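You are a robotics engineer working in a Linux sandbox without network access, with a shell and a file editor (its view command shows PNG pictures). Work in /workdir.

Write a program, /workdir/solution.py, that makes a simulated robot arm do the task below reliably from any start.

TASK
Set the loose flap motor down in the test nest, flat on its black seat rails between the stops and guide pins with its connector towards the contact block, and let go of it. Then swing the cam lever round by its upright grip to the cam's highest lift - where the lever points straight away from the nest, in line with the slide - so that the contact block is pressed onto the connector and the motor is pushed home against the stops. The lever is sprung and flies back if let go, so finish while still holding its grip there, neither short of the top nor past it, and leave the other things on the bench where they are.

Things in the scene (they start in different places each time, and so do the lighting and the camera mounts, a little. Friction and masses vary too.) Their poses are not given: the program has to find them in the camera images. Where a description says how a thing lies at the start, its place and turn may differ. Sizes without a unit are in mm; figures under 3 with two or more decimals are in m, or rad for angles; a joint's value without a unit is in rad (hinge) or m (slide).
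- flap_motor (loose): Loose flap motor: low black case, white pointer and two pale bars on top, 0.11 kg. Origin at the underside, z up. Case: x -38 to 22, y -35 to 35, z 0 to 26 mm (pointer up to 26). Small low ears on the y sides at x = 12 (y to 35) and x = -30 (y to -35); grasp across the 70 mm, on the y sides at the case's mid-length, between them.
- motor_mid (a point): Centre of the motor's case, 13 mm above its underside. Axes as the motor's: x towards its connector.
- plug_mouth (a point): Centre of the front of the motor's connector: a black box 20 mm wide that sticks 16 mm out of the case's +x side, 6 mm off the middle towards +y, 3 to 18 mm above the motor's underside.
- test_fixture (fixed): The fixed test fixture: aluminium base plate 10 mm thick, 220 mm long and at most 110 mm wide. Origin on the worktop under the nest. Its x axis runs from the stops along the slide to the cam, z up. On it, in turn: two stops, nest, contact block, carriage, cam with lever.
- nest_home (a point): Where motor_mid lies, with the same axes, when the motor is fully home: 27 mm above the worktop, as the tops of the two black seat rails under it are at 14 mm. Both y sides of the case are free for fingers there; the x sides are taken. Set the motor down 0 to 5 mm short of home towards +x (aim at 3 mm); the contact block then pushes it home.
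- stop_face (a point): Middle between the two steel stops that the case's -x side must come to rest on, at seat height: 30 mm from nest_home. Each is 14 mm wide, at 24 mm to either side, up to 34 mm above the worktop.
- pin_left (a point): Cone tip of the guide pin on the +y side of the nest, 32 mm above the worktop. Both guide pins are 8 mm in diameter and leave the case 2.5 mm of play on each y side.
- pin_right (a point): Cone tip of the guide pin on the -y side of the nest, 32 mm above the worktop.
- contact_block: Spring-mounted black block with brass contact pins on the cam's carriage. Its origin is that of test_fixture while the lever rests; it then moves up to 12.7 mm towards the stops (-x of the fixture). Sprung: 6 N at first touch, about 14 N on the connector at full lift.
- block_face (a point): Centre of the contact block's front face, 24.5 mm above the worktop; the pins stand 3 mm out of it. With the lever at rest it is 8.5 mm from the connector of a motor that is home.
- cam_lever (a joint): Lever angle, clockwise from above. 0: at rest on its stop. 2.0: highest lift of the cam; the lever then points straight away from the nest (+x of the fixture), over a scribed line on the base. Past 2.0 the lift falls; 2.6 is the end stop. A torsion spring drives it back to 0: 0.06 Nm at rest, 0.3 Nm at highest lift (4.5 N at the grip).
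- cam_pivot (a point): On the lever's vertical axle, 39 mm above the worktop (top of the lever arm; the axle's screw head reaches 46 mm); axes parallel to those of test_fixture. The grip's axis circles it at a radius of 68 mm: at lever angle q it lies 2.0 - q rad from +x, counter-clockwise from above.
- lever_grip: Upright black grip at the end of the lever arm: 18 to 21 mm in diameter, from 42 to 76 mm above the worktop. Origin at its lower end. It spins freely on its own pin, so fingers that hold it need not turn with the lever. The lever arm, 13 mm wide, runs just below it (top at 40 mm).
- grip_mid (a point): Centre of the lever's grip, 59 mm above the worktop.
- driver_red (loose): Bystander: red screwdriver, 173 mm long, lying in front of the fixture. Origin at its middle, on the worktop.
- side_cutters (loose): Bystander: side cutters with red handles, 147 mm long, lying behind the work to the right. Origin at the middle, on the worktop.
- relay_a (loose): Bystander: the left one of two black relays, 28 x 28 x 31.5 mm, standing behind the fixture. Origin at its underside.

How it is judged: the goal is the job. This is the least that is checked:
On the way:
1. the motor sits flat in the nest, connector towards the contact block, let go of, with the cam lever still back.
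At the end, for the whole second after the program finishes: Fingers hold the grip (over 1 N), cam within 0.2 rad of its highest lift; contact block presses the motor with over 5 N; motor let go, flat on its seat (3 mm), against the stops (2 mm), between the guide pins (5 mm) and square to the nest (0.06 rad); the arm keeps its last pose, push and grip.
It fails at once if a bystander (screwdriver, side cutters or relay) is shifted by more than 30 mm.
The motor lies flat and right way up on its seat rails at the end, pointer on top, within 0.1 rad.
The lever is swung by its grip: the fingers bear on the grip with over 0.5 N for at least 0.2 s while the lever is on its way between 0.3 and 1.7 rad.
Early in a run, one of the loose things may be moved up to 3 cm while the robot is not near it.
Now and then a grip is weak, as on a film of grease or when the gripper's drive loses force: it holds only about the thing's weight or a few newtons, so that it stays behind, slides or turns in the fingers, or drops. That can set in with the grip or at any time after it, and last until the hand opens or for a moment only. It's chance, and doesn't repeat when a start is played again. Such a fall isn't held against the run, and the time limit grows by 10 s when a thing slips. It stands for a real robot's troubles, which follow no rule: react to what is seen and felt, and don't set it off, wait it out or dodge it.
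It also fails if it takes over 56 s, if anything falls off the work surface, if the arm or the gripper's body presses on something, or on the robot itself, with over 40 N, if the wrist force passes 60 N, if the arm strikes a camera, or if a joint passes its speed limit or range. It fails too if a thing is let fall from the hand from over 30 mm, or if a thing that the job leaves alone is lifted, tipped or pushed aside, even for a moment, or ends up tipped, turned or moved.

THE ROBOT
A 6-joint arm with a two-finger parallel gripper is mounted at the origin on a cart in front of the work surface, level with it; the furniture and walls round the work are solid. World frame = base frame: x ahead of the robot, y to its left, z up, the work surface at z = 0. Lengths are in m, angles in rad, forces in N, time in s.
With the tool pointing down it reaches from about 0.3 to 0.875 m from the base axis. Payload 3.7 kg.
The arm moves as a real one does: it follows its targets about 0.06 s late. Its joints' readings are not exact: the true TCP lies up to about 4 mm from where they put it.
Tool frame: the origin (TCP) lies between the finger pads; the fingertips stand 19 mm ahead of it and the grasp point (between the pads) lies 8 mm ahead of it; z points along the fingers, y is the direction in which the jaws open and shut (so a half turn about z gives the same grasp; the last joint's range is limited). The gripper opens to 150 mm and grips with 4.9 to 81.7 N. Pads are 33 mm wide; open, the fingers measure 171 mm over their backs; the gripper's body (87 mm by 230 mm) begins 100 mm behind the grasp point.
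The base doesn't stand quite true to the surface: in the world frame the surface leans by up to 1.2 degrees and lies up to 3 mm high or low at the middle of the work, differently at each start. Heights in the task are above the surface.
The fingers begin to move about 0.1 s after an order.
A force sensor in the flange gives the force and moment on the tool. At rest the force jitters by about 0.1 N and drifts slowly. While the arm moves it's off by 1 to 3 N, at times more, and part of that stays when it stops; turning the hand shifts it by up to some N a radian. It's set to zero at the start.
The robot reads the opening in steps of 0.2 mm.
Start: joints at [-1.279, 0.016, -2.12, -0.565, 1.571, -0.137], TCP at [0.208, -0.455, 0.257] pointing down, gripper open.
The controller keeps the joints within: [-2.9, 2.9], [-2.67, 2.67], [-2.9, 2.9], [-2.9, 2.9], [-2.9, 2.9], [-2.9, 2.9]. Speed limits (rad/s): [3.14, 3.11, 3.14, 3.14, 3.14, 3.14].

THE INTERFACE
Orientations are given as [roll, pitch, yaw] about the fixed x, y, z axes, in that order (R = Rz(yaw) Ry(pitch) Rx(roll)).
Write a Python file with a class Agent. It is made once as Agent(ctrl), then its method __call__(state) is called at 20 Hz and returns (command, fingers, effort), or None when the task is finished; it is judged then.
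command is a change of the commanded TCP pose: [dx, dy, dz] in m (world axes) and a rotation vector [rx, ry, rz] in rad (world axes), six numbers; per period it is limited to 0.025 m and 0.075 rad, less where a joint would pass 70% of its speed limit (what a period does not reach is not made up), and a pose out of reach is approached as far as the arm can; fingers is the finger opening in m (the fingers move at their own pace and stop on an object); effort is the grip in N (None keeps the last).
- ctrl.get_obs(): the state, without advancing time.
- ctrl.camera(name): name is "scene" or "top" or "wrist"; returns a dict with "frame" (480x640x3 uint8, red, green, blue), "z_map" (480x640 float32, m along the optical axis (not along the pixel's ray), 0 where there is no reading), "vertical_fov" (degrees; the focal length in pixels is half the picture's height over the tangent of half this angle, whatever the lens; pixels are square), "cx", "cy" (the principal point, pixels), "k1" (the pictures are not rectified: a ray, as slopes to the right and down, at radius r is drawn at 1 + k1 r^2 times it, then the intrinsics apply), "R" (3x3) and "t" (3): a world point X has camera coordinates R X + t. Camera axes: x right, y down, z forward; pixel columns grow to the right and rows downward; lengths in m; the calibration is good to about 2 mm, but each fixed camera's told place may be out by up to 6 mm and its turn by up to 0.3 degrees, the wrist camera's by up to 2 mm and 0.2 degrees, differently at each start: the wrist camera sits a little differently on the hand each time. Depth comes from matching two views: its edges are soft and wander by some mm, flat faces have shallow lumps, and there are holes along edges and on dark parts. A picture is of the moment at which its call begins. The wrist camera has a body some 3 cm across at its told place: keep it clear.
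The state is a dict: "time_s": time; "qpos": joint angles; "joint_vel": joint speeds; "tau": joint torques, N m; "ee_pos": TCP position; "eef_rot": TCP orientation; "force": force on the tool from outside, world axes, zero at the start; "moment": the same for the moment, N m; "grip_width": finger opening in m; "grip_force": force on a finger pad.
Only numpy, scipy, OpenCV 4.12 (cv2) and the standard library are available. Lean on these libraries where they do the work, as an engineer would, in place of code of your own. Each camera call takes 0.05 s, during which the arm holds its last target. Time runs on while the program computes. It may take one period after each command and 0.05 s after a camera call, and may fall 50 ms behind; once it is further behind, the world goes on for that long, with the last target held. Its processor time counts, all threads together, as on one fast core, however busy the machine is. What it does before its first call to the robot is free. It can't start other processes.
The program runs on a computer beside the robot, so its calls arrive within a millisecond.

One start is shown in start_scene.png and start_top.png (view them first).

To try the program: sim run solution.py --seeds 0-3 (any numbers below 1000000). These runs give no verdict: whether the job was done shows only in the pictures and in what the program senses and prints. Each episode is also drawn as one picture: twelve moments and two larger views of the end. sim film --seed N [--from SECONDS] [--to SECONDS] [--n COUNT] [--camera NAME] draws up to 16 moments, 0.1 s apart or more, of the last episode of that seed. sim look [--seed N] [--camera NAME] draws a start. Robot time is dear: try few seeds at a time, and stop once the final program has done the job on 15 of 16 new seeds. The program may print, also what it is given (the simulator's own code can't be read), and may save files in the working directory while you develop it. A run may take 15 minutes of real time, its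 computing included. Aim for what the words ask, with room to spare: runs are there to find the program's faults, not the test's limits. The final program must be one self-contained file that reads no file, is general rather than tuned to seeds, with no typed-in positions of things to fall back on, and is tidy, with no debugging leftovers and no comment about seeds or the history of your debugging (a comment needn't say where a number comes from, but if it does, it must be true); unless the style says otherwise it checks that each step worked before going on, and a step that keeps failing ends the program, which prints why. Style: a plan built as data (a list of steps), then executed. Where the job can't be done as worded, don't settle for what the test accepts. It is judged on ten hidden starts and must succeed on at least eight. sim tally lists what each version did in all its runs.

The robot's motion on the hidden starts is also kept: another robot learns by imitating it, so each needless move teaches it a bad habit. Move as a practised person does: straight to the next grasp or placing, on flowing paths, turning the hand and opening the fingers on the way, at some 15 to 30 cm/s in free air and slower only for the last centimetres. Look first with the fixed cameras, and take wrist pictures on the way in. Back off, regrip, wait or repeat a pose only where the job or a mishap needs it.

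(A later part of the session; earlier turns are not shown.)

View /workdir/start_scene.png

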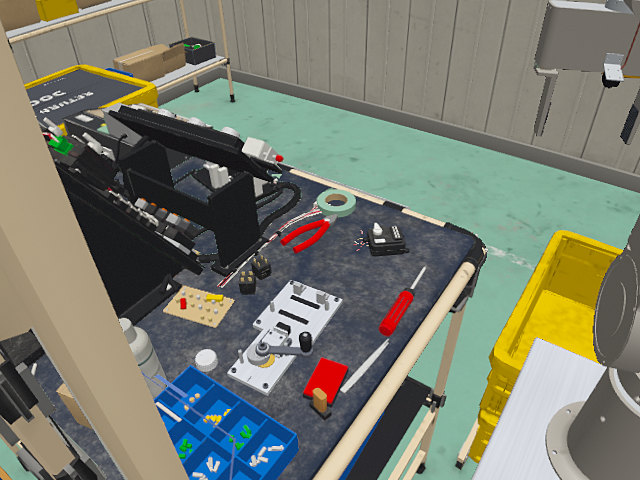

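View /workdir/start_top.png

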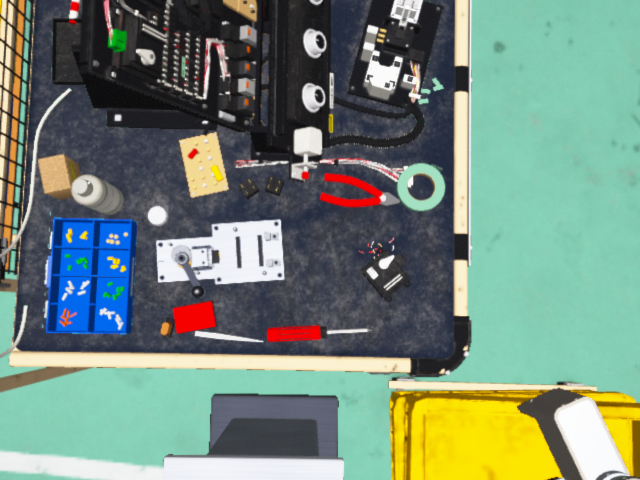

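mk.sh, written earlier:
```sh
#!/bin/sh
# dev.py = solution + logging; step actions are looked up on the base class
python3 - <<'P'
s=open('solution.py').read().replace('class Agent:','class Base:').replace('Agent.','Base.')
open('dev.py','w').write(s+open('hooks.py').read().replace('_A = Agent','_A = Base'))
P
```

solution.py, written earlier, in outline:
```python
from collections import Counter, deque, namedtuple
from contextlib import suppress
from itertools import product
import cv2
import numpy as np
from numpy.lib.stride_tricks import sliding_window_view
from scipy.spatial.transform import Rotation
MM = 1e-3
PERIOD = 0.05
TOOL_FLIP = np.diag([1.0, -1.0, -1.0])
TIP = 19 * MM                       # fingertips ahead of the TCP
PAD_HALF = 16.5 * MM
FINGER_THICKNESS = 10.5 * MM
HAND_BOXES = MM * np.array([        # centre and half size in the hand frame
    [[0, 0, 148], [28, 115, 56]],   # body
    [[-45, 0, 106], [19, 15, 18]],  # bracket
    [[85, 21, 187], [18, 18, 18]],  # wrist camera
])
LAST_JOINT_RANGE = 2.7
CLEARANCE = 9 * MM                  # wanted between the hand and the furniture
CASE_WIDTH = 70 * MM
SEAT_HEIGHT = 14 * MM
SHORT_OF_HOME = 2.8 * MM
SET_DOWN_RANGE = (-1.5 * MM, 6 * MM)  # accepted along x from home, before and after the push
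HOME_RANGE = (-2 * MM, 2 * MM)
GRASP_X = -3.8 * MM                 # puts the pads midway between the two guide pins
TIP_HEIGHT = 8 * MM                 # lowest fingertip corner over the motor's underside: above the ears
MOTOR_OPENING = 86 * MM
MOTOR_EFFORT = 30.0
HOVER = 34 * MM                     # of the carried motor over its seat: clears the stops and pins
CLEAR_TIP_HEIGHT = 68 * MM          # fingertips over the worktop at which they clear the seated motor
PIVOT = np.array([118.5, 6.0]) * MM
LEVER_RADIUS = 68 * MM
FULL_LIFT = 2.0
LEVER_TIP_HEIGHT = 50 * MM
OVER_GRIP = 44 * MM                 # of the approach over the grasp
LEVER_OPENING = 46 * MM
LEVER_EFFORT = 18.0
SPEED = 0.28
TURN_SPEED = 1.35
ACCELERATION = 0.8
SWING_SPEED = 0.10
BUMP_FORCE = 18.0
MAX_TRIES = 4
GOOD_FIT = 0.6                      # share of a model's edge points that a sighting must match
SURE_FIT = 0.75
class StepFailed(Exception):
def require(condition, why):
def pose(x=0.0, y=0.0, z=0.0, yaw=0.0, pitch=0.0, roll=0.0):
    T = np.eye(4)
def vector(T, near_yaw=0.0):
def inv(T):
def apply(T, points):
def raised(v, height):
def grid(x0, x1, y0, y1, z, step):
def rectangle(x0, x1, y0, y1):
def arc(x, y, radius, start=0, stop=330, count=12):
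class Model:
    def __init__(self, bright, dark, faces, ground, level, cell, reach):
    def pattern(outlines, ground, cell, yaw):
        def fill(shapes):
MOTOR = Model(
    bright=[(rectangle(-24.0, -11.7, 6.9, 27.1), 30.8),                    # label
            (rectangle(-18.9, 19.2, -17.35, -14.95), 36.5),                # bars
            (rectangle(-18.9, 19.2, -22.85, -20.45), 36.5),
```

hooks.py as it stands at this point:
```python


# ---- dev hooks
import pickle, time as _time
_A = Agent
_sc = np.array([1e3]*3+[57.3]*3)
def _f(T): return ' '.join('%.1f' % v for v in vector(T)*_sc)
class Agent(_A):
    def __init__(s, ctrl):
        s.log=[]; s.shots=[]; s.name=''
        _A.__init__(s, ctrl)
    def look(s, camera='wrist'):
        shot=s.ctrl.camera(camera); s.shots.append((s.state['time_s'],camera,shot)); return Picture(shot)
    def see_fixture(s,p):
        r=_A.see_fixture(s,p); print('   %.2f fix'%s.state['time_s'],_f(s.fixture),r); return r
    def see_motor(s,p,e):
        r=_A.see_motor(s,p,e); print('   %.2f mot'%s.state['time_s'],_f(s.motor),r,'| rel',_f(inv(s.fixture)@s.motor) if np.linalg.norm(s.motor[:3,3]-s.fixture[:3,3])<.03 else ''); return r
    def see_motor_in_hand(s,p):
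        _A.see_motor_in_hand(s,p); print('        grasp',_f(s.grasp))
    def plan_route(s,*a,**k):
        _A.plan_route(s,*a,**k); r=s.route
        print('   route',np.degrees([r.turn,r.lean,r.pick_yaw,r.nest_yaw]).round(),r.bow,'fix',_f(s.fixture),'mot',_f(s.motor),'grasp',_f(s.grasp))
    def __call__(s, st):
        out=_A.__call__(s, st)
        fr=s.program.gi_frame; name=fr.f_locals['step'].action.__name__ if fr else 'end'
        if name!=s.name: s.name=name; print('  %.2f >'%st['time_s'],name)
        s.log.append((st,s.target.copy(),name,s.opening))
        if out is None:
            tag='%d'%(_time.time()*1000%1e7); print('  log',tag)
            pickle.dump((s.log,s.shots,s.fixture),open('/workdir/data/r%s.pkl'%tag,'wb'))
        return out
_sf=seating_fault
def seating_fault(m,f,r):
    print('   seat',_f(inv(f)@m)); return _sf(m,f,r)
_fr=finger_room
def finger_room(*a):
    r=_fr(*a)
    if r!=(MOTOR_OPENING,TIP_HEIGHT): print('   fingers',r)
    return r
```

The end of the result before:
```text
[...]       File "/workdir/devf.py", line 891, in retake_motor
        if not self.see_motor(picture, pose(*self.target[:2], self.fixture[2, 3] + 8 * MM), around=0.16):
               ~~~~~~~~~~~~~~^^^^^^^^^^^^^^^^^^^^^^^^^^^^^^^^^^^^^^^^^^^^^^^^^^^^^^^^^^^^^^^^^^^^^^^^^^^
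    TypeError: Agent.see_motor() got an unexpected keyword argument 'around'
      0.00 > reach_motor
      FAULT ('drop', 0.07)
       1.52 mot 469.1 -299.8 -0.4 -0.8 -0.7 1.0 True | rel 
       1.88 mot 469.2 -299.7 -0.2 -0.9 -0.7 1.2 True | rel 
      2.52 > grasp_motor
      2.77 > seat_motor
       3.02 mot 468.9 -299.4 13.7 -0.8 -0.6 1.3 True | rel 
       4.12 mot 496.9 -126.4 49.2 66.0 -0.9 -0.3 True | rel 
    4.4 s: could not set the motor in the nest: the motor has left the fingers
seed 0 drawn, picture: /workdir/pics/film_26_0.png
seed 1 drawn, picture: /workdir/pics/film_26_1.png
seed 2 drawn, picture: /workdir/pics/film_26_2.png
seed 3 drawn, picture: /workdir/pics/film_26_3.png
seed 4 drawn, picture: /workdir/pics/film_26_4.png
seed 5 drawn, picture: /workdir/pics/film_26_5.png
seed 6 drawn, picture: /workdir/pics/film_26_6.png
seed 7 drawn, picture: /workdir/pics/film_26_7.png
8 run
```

```bash
cd /workdir; wc -l solution.py; sed -i 's/def see_motor(s,p,e):/def see_motor(s,p,e,**k):/; s/_A.see_motor(s,p,e);/_A.see_motor(s,p,e,**k);/; s/print(.   route./print("   ROUTE",np.degrees([r.turn,r.lean,r.pick_yaw,r.nest_yaw]).round(),r.bow); print("   route"/' hooks.py
./mk.sh; python3 -c "
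open('devf.py','w').write(open('dev.py').read()+open('faults.py').read()%repr({0:('drop',1),1:('drop',.15),2:('drop',.09),3:('slip',.15),4:('drop',.04),5:('lever',.9),6:('slack',0),7:('drop',.07)}))"; sim run devf.py --seeds 0,1,2,3,4,7 | grep -v -E ' fix |  grasp '
```

```text
937 solution.py
seed 0: ran (13.02 s, 0.12 s of it while the program computed)
  peaks (forces smoothed over 0.04 s; joint_speed as a share of its limit): {'wrist_N': 15.16, 'joint_speed': 0.6}
  printed:
       ROUTE [180.  12. -29. -89.] (0.95, 0.035)
      0.00 > reach_motor
      FAULT ('drop', 1)
       1.52 mot 481.3 -296.3 1.9 150.5 0.1 -0.6 True | rel 
       1.82 mot 481.0 -296.5 1.9 150.5 -0.3 -0.7 True | rel 
      2.47 > grasp_motor
      2.72 > seat_motor
    2.9 s: could not set the motor in the nest: the motor has left the fingers
       4.02 mot 480.7 -297.7 1.9 150.6 -0.2 -0.6 True | rel 
       seat -246.0 30.9 -0.2 58.9 0.1 0.1
       ROUTE [180.  17. -29. -88.] (0.5, 0.035)
      4.02 > reach_motor
       4.12 mot 480.8 -297.5 1.9 150.6 -0.1 -0.9 True | rel 
       4.37 mot 480.7 -297.6 1.9 150.7 -0.3 -0.7 True | rel 
      5.02 > grasp_motor
      5.27 > seat_motor
       5.52 mot 479.7 -298.4 16.4 150.8 -0.4 -0.8 True | rel 
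       6.47 mot 481.7 -105.6 54.2 105.3 -0.6 -0.2 True | rel 
       6.82 mot 503.6 -53.3 54.3 93.0 -0.3 -0.8 True | rel 
      7.82 > release_motor
       8.02 mot 504.9 -47.9 18.3 91.4 -0.3 -0.6 True | rel 2.0 -0.6 13.8 -0.1 0.4 -0.4
       seat 1.9 -0.7 13.7 -0.1 0.4 -0.3
      8.02 > reach_grip
      9.62 > grasp_grip
      9.92 > swing_lever
       seat 0.4 -0.8 14.2 0.1 0.0 0.0
      11.62 > check_lever_held
    11.7 s: done, holding the lever at full lift.
      11.72 > end
      log 6254963
seed 1: ran (14.49 s, 0.14 s of it while the program computed)
  peaks (forces smoothed over 0.04 s; joint_speed as a share of its limit): {'wrist_N': 16.84, 'joint_speed': 0.6}
  printed:
       ROUTE [180.   6.  61. -84.] (0.5, 0.0)
      0.00 > reach_motor
      FAULT ('drop', 0.15)
       1.94 mot 522.5 -243.7 1.8 -119.0 -0.7 -1.3 True | rel 
       2.24 mot 522.8 -244.2 1.8 -118.9 -0.7 -0.4 True | rel 
      2.89 > grasp_motor
      3.14 > seat_motor
       3.39 mot 520.0 -242.7 15.5 -118.8 -0.5 -1.3 True | rel 
    4.3 s: could not set the motor in the nest: the motor has left the fingers
       5.24 mot 525.2 -154.8 1.7 -172.5 -0.8 0.2 True | rel 
       seat -110.2 7.8 0.2 91.7 -0.0 0.3
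       ROUTE [180.  12.   8. -84.] (0.5, 0.0)
      5.24 > reach_motor
       5.34 mot 525.1 -154.5 1.7 -172.5 -0.9 -0.4 True | rel 
       fingers (0.08600000000000001, np.float64(0.011))
       5.69 mot 525.0 -154.7 1.7 -172.5 -0.9 -0.0 True | rel 
       fingers (0.08600000000000001, np.float64(0.011))
      6.34 > grasp_motor
      6.59 > seat_motor
       6.84 mot 524.5 -153.8 16.4 -172.3 -1.0 -0.5 True | rel 
       7.64 mot 523.1 -97.8 50.5 142.0 -0.4 0.2 True | rel 
       8.34 mot 523.3 -45.9 49.5 99.3 -0.0 0.3 True | rel 
      9.29 > release_motor
       9.49 mot 523.3 -42.9 15.5 95.9 -0.2 0.3 True | rel 2.2 -0.5 14.1 0.0 -0.1 -0.4
       seat 2.3 -0.5 14.0 0.1 -0.1 -0.4
      9.49 > reach_grip
      11.09 > grasp_grip
      11.39 > swing_lever
       seat 0.1 -0.7 13.5 0.0 0.0 -0.0
      13.09 > check_lever_held
    13.2 s: done, holding the lever at full lift.
      13.19 > end
      log 6258538
seed 2: ran (23.44 s, 0.39 s of it while the program computed)
  peaks (forces smoothed over 0.04 s; joint_speed as a share of its limit): {'wrist_N': 11.97, 'joint_speed': 0.6}
  printed:
       ROUTE [180. -12. -88. -94.] (0.5, 0.0)
      0.00 > reach_motor
      FAULT ('drop', 0.09)
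       1.38 mot 449.6 -271.8 -2.4 91.2 -1.0 0.5 True | rel 
       1.68 mot 449.6 -272.0 -2.2 91.2 -1.1 -0.6 True | rel 
      2.33 > grasp_motor
      2.58 > seat_motor
       2.83 mot 446.8 -269.9 12.0 91.1 -1.0 -0.3 True | rel 
       3.58 mot 483.1 -130.9 48.0 87.5 -0.7 -0.2 True | rel 
    3.7 s: could not set the motor in the nest: the motor has left the fingers
       4.58 mot 483.1 -130.9 48.0 87.5 -0.7 -0.2 False | rel 
       ROUTE [180. -21. -91. -94.] (0.5, 0.0)
      7.33 > reach_motor
       9.42 mot 494.3 -89.7 27.7 89.3 5.0 2.5 False | rel 
       9.77 mot 494.3 -89.7 27.7 89.3 5.0 2.5 False | rel 
    9.8 s: could not reach the motor: the motor is not in view
       10.12 mot 494.3 -89.7 27.7 89.3 5.0 2.5 False | rel 
       ROUTE [180. -21. -91. -94.] (0.5, 0.0)
       14.84 mot 493.9 -89.2 29.8 89.4 4.0 3.0 False | rel 
       15.19 mot 489.3 -108.8 32.6 86.3 31.5 0.1 True | rel 
      15.79 > grasp_motor
      16.04 > seat_motor
       16.29 mot 486.8 -108.4 45.5 86.2 32.1 0.2 True | rel 
       16.39 mot 490.2 -108.5 62.3 85.9 31.5 -0.4 True | rel 
       17.34 mot 492.6 -81.5 49.8 85.6 1.5 -0.6 True | rel 
      18.24 > release_motor
       18.44 mot 492.0 -78.8 14.8 85.7 -0.6 -0.6 True | rel 2.4 -0.6 14.1 -0.1 0.2 -0.3
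       seat 2.5 -0.6 14.2 -0.0 0.1 -0.3
      18.44 > reach_grip
      20.04 > grasp_grip
      20.34 > swing_lever
       seat -0.1 -0.5 13.4 0.1 -0.0 -0.0
      22.04 > check_lever_held
    22.1 s: done, holding the lever at full lift.
      22.14 > end
      log 6282816
seed 3: ran (15.84 s, 0.29 s of it while the program computed)
  peaks (forces smoothed over 0.04 s; joint_speed as a share of its limit): {'wrist_N': 10.62, 'joint_speed': 0.45}
  printed:
       ROUTE [180. -25. -43. -88.] (0.5, 0.0)
      0.00 > reach_motor
      FAULT ('slip', 0.15)
       1.84 mot 526.1 -278.5 -1.4 135.9 0.5 -1.5 True | rel 
       2.14 mot 526.1 -278.8 -1.4 136.0 1.0 -1.1 True | rel 
      2.79 > grasp_motor
      3.04 > seat_motor
       3.29 mot 523.6 -277.7 12.6 136.0 0.5 -1.3 True | rel 
       3.99 mot 519.0 -144.1 45.5 105.8 0.2 -1.0 True | rel 
    4.0 s: could not set the motor in the nest: INJECTED slip
       7.04 mot 525.7 -279.6 -1.5 136.0 0.9 -1.1 True | rel 
       seat -198.4 -3.7 -0.4 44.7 0.2 -0.0
       ROUTE [180. -25. -44. -89.] (0.5, 0.0)
      7.04 > reach_motor
       7.14 mot 525.7 -279.4 -1.4 136.0 0.6 -1.2 True | rel 
       7.29 mot 525.8 -279.3 -1.5 135.9 0.8 -1.4 True | rel 
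      7.94 > grasp_motor
      8.19 > seat_motor
       8.44 mot 523.5 -278.7 12.8 135.9 0.8 -1.4 True | rel 
       9.19 mot 519.4 -137.4 49.7 104.1 -0.2 -1.0 True | rel 
       9.54 mot 516.8 -85.2 47.4 92.5 0.1 -1.4 True | rel 
      10.59 > release_motor
       10.79 mot 517.0 -79.1 13.2 91.3 0.0 -1.6 True | rel 2.0 -1.1 13.9 -0.1 0.2 -0.2
       seat 2.1 -1.0 14.1 -0.0 0.2 -0.2
      10.79 > reach_grip
      12.44 > grasp_grip
      12.74 > swing_lever
       seat 0.2 -1.4 12.6 -0.1 0.0 -0.0
      14.44 > check_lever_held
    14.5 s: done, holding the lever at full lift.
      14.54 > end
      log 6261395
seed 4: ran (18.95 s, 0.15 s of it while the program computed)
  peaks (forces smoothed over 0.04 s; joint_speed as a share of its limit): {'wrist_N': 18.01, 'joint_speed': 0.45}
  printed:
       ROUTE [ 180.   17. -107.  -96.] (0.95, 0.065)
      0.00 > reach_motor
      FAULT ('drop', 0.04)
       1.43 mot 474.6 -290.9 5.1 73.0 0.3 1.0 True | rel 
       1.77 mot 475.2 -291.3 5.1 72.9 0.6 -0.5 True | rel 
      2.42 > grasp_motor
      2.67 > seat_motor
       2.92 mot 473.2 -290.3 18.7 73.0 0.5 0.2 True | rel 
       3.98 mot 469.3 -51.2 46.5 82.9 0.2 0.6 True | rel 
    4.4 s: could not set the motor in the nest: the motor has left the fingers
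       5.42 mot 469.3 -51.2 46.5 82.9 0.2 0.6 False | rel 
       ROUTE [180.  12. -81. -96.] (0.5, 0.0)
      8.43 > reach_motor
       10.60 mot 532.8 -26.6 17.4 99.6 -0.4 0.5 True | rel 2.4 -5.9 18.7 15.6 -0.3 -0.2
       fingers (0.08600000000000001, np.float64(0.014))
       10.95 mot 532.7 -26.7 17.1 99.5 -0.2 0.5 True | rel 2.3 -5.8 18.4 15.5 -0.1 -0.2
       fingers (0.08600000000000001, np.float64(0.017))
      11.60 > grasp_motor
      11.85 > seat_motor
       12.10 mot 529.0 -26.8 28.6 99.3 -0.4 0.5 True | rel 
       12.20 mot 532.2 -27.7 43.3 98.3 0.3 -0.2 True | rel 
       12.75 mot 531.2 -31.7 50.8 87.0 0.1 0.5 True | rel 
      13.75 > release_motor
       13.95 mot 531.8 -33.4 17.1 84.0 0.4 -0.3 True | rel 2.4 -0.9 13.9 0.0 0.2 -0.7
       seat 2.4 -0.9 13.9 0.0 0.3 -0.7
      13.95 > reach_grip
      15.55 > grasp_grip
      15.85 > swing_lever
       seat 0.3 -0.8 14.3 0.0 -0.0 0.0
      17.55 > check_lever_held
    17.6 s: done, holding the lever at full lift.
      17.65 > end
      log 6292307
seed 7: stopped at 6.47 s: the arm or the gripper's body pressed on something with over 40 N (6.47 s, 0.17 s of it while the program computed)
  peaks (forces smoothed over 0.04 s; joint_speed as a share of its limit): {'wrist_N': 5.62, 'joint_speed': 0.7}
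  printed:
       ROUTE [  0. -25.  -1.  89.] (0.5, 0.0)
      0.00 > reach_motor
      FAULT ('drop', 0.07)
       1.36 mot 469.2 -299.9 -0.4 -0.8 -0.7 0.9 True | rel 
       1.71 mot 469.2 -299.8 -0.3 -0.9 -0.8 1.1 True | rel 
      2.36 > grasp_motor
      2.61 > seat_motor
       2.86 mot 468.8 -299.5 13.9 -0.9 -0.6 1.1 True | rel 
       3.96 mot 496.9 -126.2 49.1 66.1 -1.0 -0.1 True | rel 
    4.2 s: could not set the motor in the nest: the motor has left the fingers
       5.01 mot 505.3 -96.6 35.2 89.0 31.4 -0.5 True | rel 
       seat -26.9 1.2 31.8 0.4 32.1 0.2
       ROUTE [180.  25. -91. -91.] (0.5, 0.0)
      5.01 > reach_motor
       5.22 mot 505.4 -96.6 35.2 89.0 31.5 -0.6 True | rel 
seed 0 drawn, picture: /workdir/pics/film_32_0.png
seed 1 drawn, picture: /workdir/pics/film_32_1.png
seed 2 drawn, picture: /workdir/pics/film_32_2.png
seed 3 drawn, picture: /workdir/pics/film_32_3.png
seed 4 drawn, picture: /workdir/pics/film_32_4.png
seed 7 drawn, picture: /workdir/pics/film_32_7.png
6 run
```

```bash
cd /workdir; sim film --seed 7 --from 4.2 --to 6.5 --n 8; python3 - <<'E'
import pickle,cv2,numpy as np
ims=[]
for tag,ts in (('6282816',(4.58,9.42,9.77,10.12,14.84,15.19)),('6292307',(5.42,10.6,10.95))):
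    log,shots,F=pickle.load(open(f'data/r{tag}.pkl','rb'))
    ims+=[s['frame'] for t,c,s in shots if min(abs(t-x) for x in ts)<.02]
cv2.imwrite('pics/a.png',np.vstack([np.hstack(ims[i:i+3]) for i in (0,3,6)])[...,::-1])
E
ls -t pics | head -3
```

View /workdir/pics/a.png

View /workdir/pics/film_32_7.png

```text
picture: /workdir/pics/part_0_7.png
a.png
part_0_7.png
film_32_7.png
```

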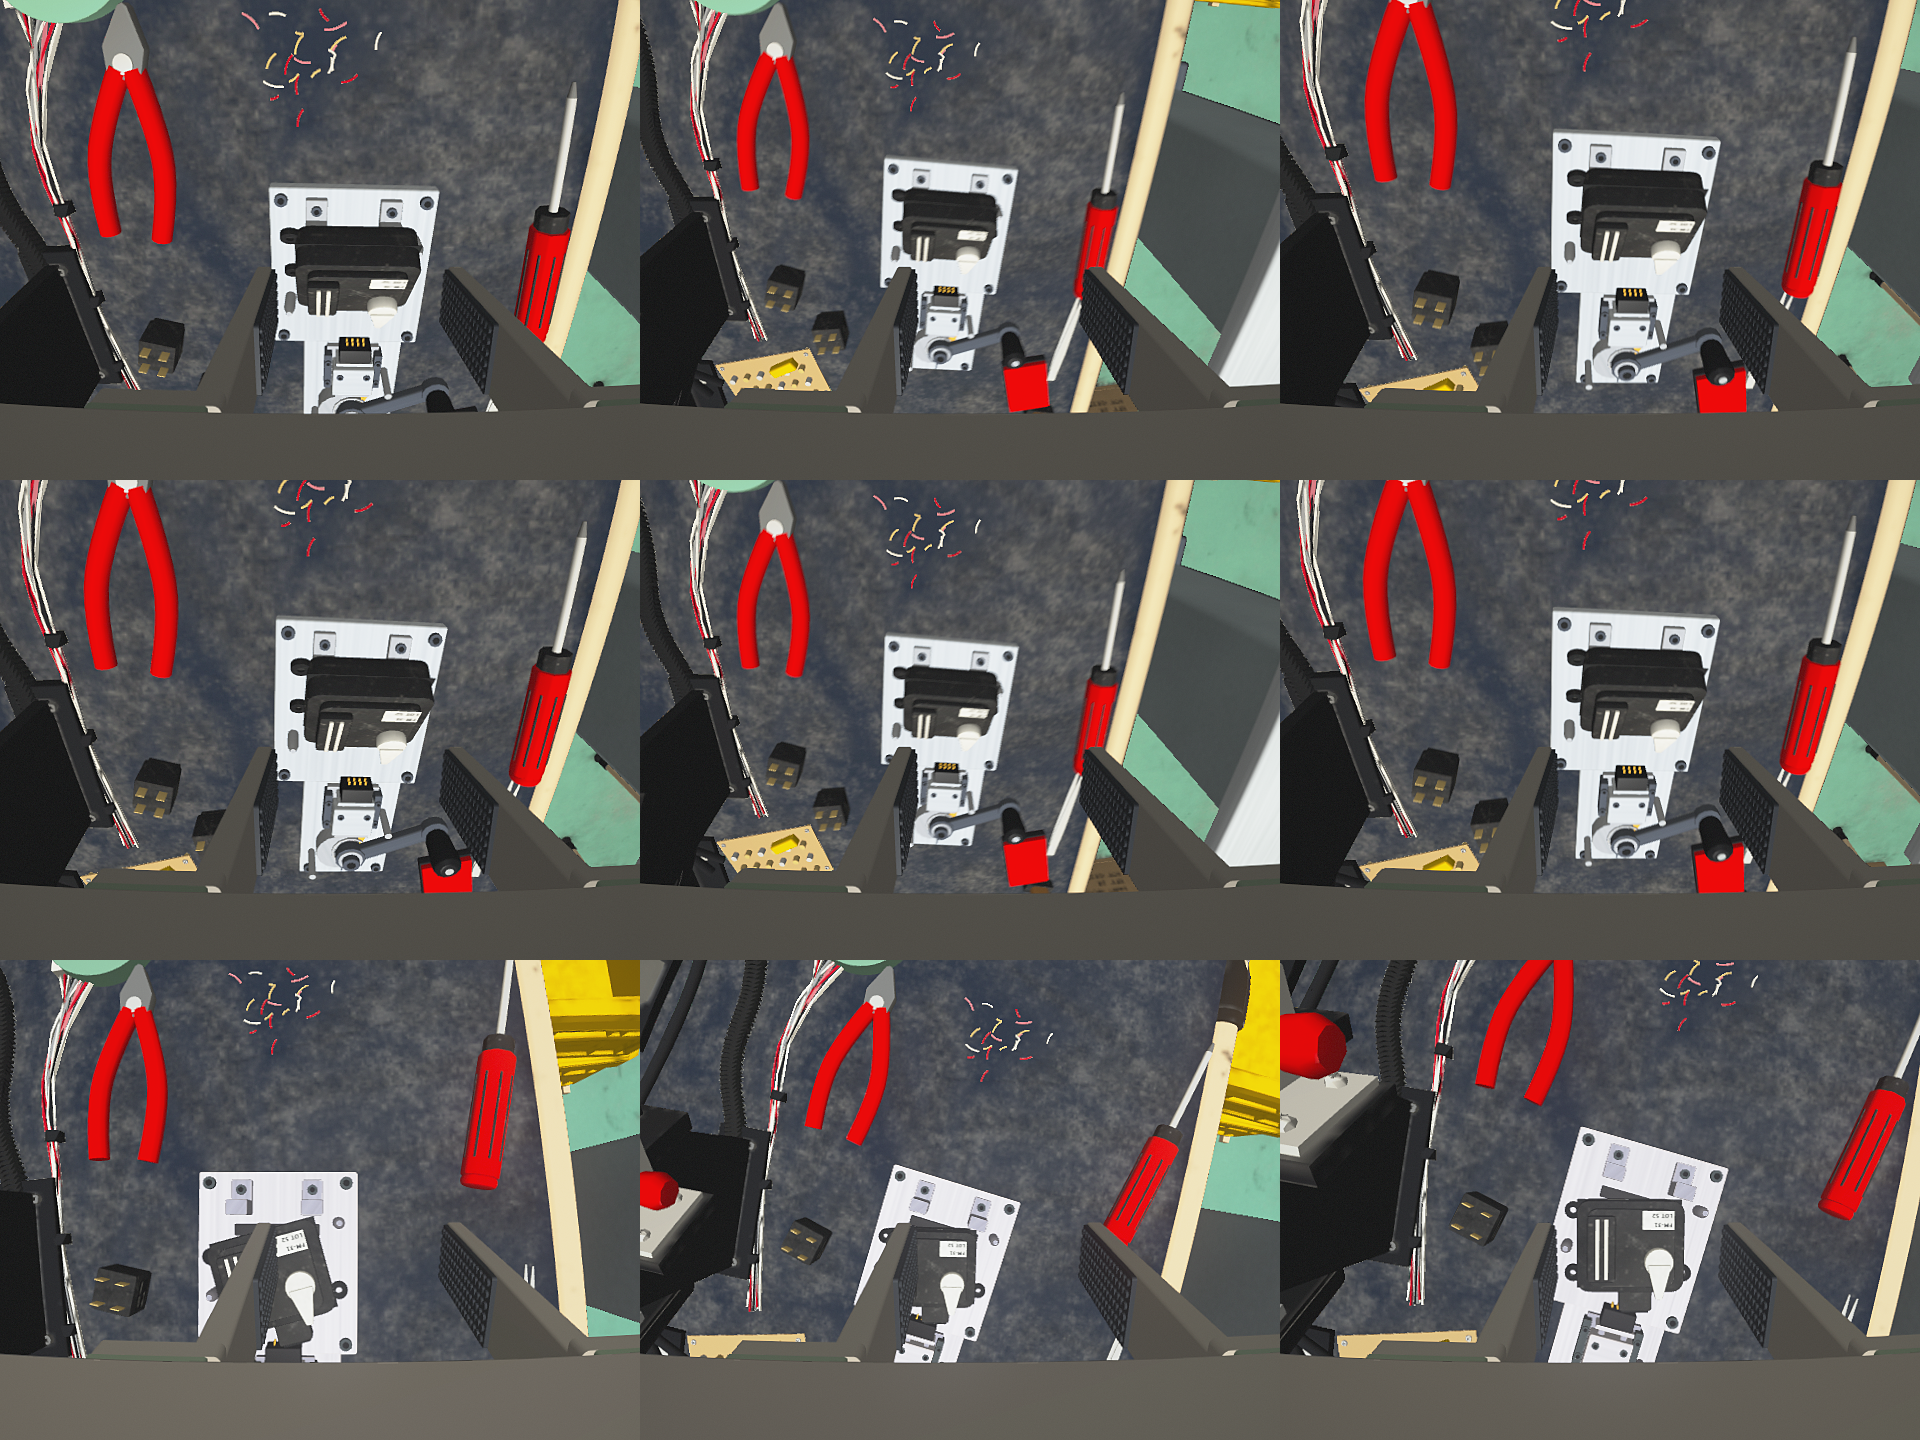

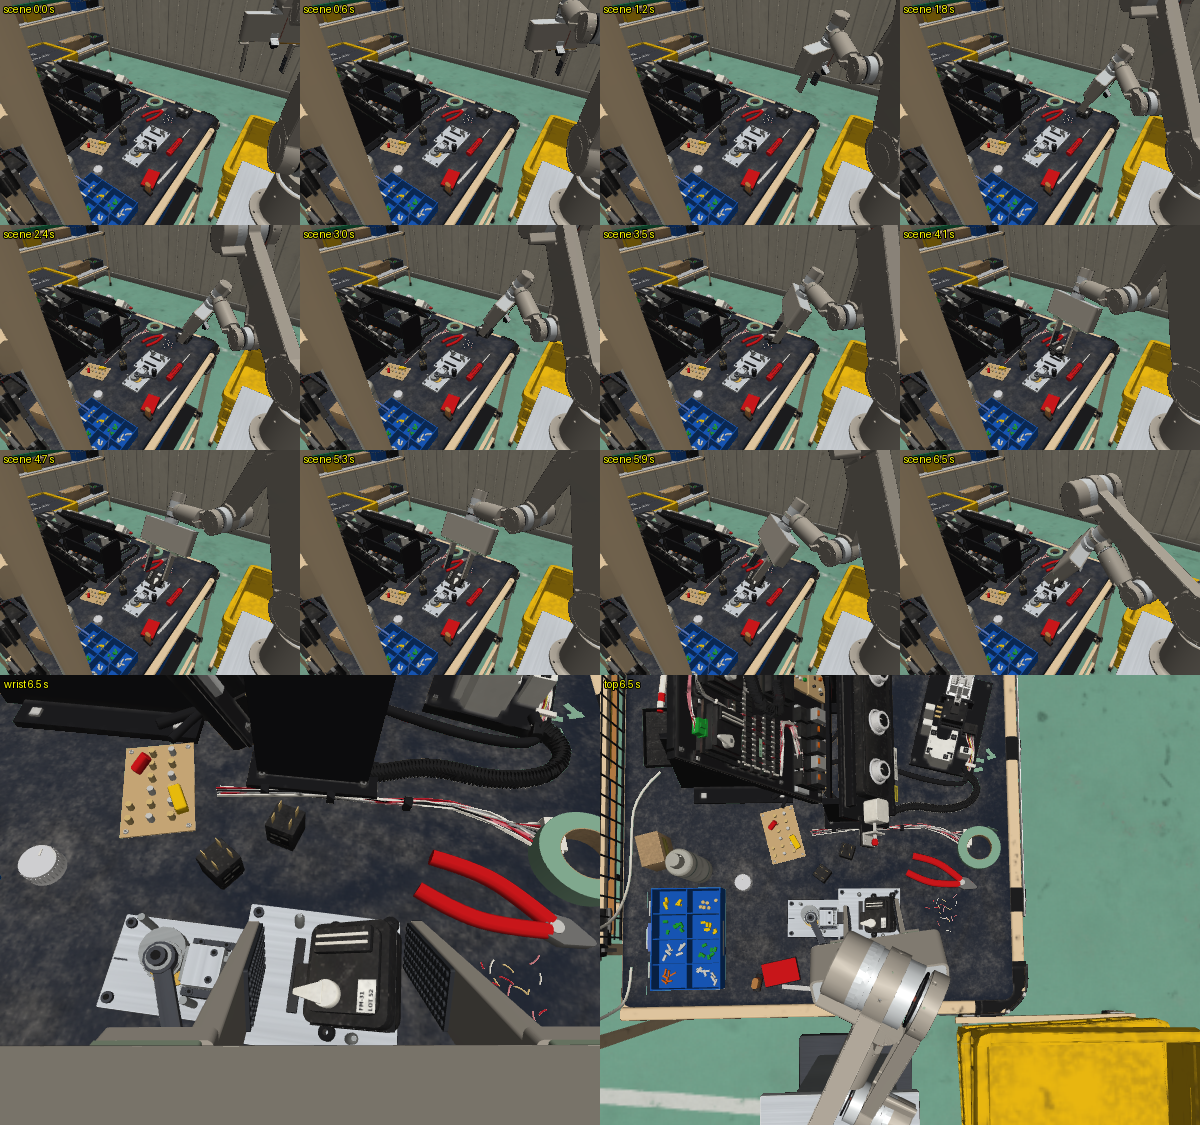

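```bash
cd /workdir; cat > kin.py <<'E'
import pickle,glob,numpy as np
from scipy.optimize import least_squares
from solution import *
np.set_printoptions(suppress=True,precision=3,linewidth=200)
Q=[];P=[];Z=[]
for f in sorted(glob.glob('data/r*.pkl')):
    log=pickle.load(open(f,'rb'))[0]; q=np.array([l[0]['qpos'] for l in log]); print(f,q.min(0),q.max(0))
    for l in log[::4]:
        Q.append(l[0]['qpos']);P.append(l[0]['ee_pos']);Z.append(Rotation.from_euler('xyz',l[0]['eef_rot']).as_matrix()[:,2])
Q,P,Z=map(np.array,(Q,P,Z))
def fk(k):
    h,a,L1,L2,L3,d,L4,o1,o2=k
    a1=Q[:,1];a2=a1-Q[:,2];a3=a2+Q[:,3]
    r=a+L1*np.sin(a1)+o1*np.cos(a1)+L2*np.sin(a2)+o2*np.cos(a2)+L3*np.sin(a3); z=h+L1*np.cos(a1)-o1*np.sin(a1)+L2*np.cos(a2)-o2*np.sin(a2)+L3*np.cos(a3)
    c,s=np.cos(Q[:,0]),np.sin(Q[:,0])
    return np.c_[r*c-d*s,r*s+d*c,z]+L4*Z
r=least_squares(lambda k:(fk(k)-P).ravel(),[.2,0,.4,.4,.15,.07,.25,0,0]);print(r.x.round(4),abs(r.fun).max())
h,a,L1,L2,L3,d,L4,o1,o2=r.x
def ik(v):
    T=pose(*v);up=T[:3,2];W=T[:3,3]+L4*up;rr=np.sqrt(W[0]**2+W[1]**2-d*d);q1=np.arctan2(W[1],W[0])-np.arctan2(d,rr)
    n=np.array([-np.sin(q1),np.cos(q1),0]);e=np.cross(n,up);e/=np.linalg.norm(e)
    jr=rr-L3*e@[np.cos(q1),np.sin(q1),0]-a;jz=W[2]-L3*e[2]
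    D=np.hypot(jr,jz-h);q3=-np.arccos((D*D-L1*L1-L2*L2)/(2*L1*L2))
    return np.array([jr,jz,q3,np.arctan2(jr,jz-h)-np.arccos((D*D+L1*L1-L2*L2)/(2*L1*D))])
R=np.radians
print('fail?',[ik([.5,-.09,.11,R(y),R(p),0]) for y,p in((30,-35),(10,-39),(-10,-42))])
print('s7 pick',ik([.461,-.3,.032,0,R(-25),0]),'s3',ik([.53,-.283,.03,R(-43),R(25),0]))
for x,y in((.43,-.19),(.43,-.25),(.47,-.19),(.5,-.1)):
    for l in (0,12,17,25): print(x,y,l,ik([x,y,.03,np.arctan2(y,x),R(-l),0]),ik([x,y,.08,np.arctan2(y,x),R(-l),0]))
E
python3 kin.py
```

View /workdir/pics/part_0_7.png

```text
data/r5631308.pkl [-1.279  0.016 -2.588 -1.749  1.372 -0.18 ] [ 0.13   0.785 -2.12  -0.564  1.637  1.674]
data/r5633110.pkl [-1.279  0.016 -2.542 -1.428  1.467 -1.659] [ 0.141  0.662 -2.101 -0.564  1.673  1.609]
data/r5854694.pkl [-1.279  0.016 -2.461 -1.505  1.262 -0.137] [ 0.155  0.722 -2.12  -0.564  1.571  1.828]
data/r5859404.pkl [-1.279  0.016 -2.588 -1.506  1.567 -0.137] [ 0.073  0.726 -1.575 -0.16   1.983  1.619]
data/r5859405.pkl [-1.279  0.016 -2.604 -1.463  1.57  -0.137] [ 0.068  0.597 -2.12  -0.564  1.788  1.712]
data/r5879722.pkl [-1.279  0.014 -2.537 -1.358  1.564 -0.137] [ 0.197  0.644 -2.119 -0.564  1.607  1.801]
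data/r5881663.pkl [-1.279 -0.142 -2.553 -1.887  1.57  -1.978] [ 0.058  0.858 -2.119 -0.509  1.885  1.68 ]
data/r5882836.pkl [-1.279  0.016 -2.58  -2.121  1.571 -2.079] [ 0.088  0.943 -2.12  -0.564  2.018 -0.137]
data/r6194601.pkl [-1.279  0.014 -2.538 -1.359  1.563 -0.137] [ 0.197  0.668 -2.119 -0.564  1.607  1.801]
data/r6196962.pkl [-1.279  0.015 -2.551 -1.892  1.571 -1.981] [ 0.058  0.86  -2.12  -0.564  1.879 -0.137]
data/r6254963.pkl [-1.279  0.016 -2.587 -1.953  1.289 -0.184] [ 0.129  0.862 -2.12  -0.564  1.641  1.675]
data/r6258538.pkl [-1.279  0.016 -2.545 -1.706  1.363 -1.659] [ 0.14   0.745 -2.111 -0.564  1.682  1.606]
data/r6261395.pkl [-1.279  0.016 -2.588 -1.506  1.567 -0.137] [ 0.072  0.727 -1.575 -0.16   1.966  1.618]
data/r6282816.pkl [-1.279 -0.029 -2.604 -1.463  1.392 -0.137] [ 0.068  0.596 -2.119 -0.484  1.923  1.712]
data/r6292307.pkl [-1.279 -0.084 -2.553 -1.499  1.27  -0.137] [ 0.154  0.721 -2.119 -0.564  1.571  1.828]
[ 0.275  0.     0.416  0.327  0.213  0.068  0.258 -0.     0.   ] 2.5170698858545393e-11
fail? [array([ 0.198,  0.258, -2.655,  0.778]), array([ 0.173,  0.198, -2.685,  1.119]), array([ 0.169,  0.161, -2.639,  1.279])]
s7 pick [ 0.254  0.203 -2.453  0.94 ] s3 [ 0.51   0.353 -1.618  0.734]
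0.43 -0.19 0 [ 0.253  0.288 -2.488  0.614] [ 0.253  0.338 -2.465  0.421]
0.43 -0.19 12 [ 0.203  0.238 -2.632  0.861] [ 0.203  0.288 -2.64   0.619]
0.43 -0.19 17 [ 0.185  0.215 -2.668  1.007] [ 0.185  0.265 -2.696  0.759]
0.43 -0.19 25 [ 0.161  0.175 -2.683  1.255] [ 0.161  0.225 -2.75   1.036]
0.43 -0.25 0 [ 0.28   0.288 -2.403  0.622] [ 0.28   0.338 -2.383  0.449]
0.43 -0.25 12 [ 0.23   0.238 -2.548  0.825] [ 0.23   0.288 -2.555  0.611]
0.43 -0.25 17 [ 0.213  0.215 -2.585  0.947] [ 0.213  0.265 -2.61   0.724]
0.43 -0.25 25 [ 0.189  0.175 -2.607  1.164] [ 0.189  0.225 -2.664  0.952]
0.47 -0.19 0 [ 0.29   0.288 -2.374  0.626] [ 0.29   0.338 -2.354  0.46 ]
0.47 -0.19 12 [ 0.24   0.238 -2.518  0.817] [ 0.24   0.288 -2.525  0.61 ]
0.47 -0.19 17 [ 0.223  0.215 -2.556  0.932] [ 0.223  0.265 -2.58   0.717]
0.47 -0.19 25 [ 0.199  0.175 -2.581  1.139] [ 0.199  0.225 -2.635  0.931]
0.5 -0.1 0 [ 0.293  0.288 -2.365  0.628] [ 0.293  0.338 -2.345  0.463]
0.5 -0.1 12 [ 0.243  0.238 -2.509  0.815] [ 0.243  0.288 -2.516  0.61 ]
0.5 -0.1 17 [ 0.226  0.215 -2.547  0.928] [ 0.226  0.265 -2.57   0.715]
0.5 -0.1 25 [ 0.202  0.175 -2.572  1.132] [ 0.202  0.225 -2.626  0.925]
```

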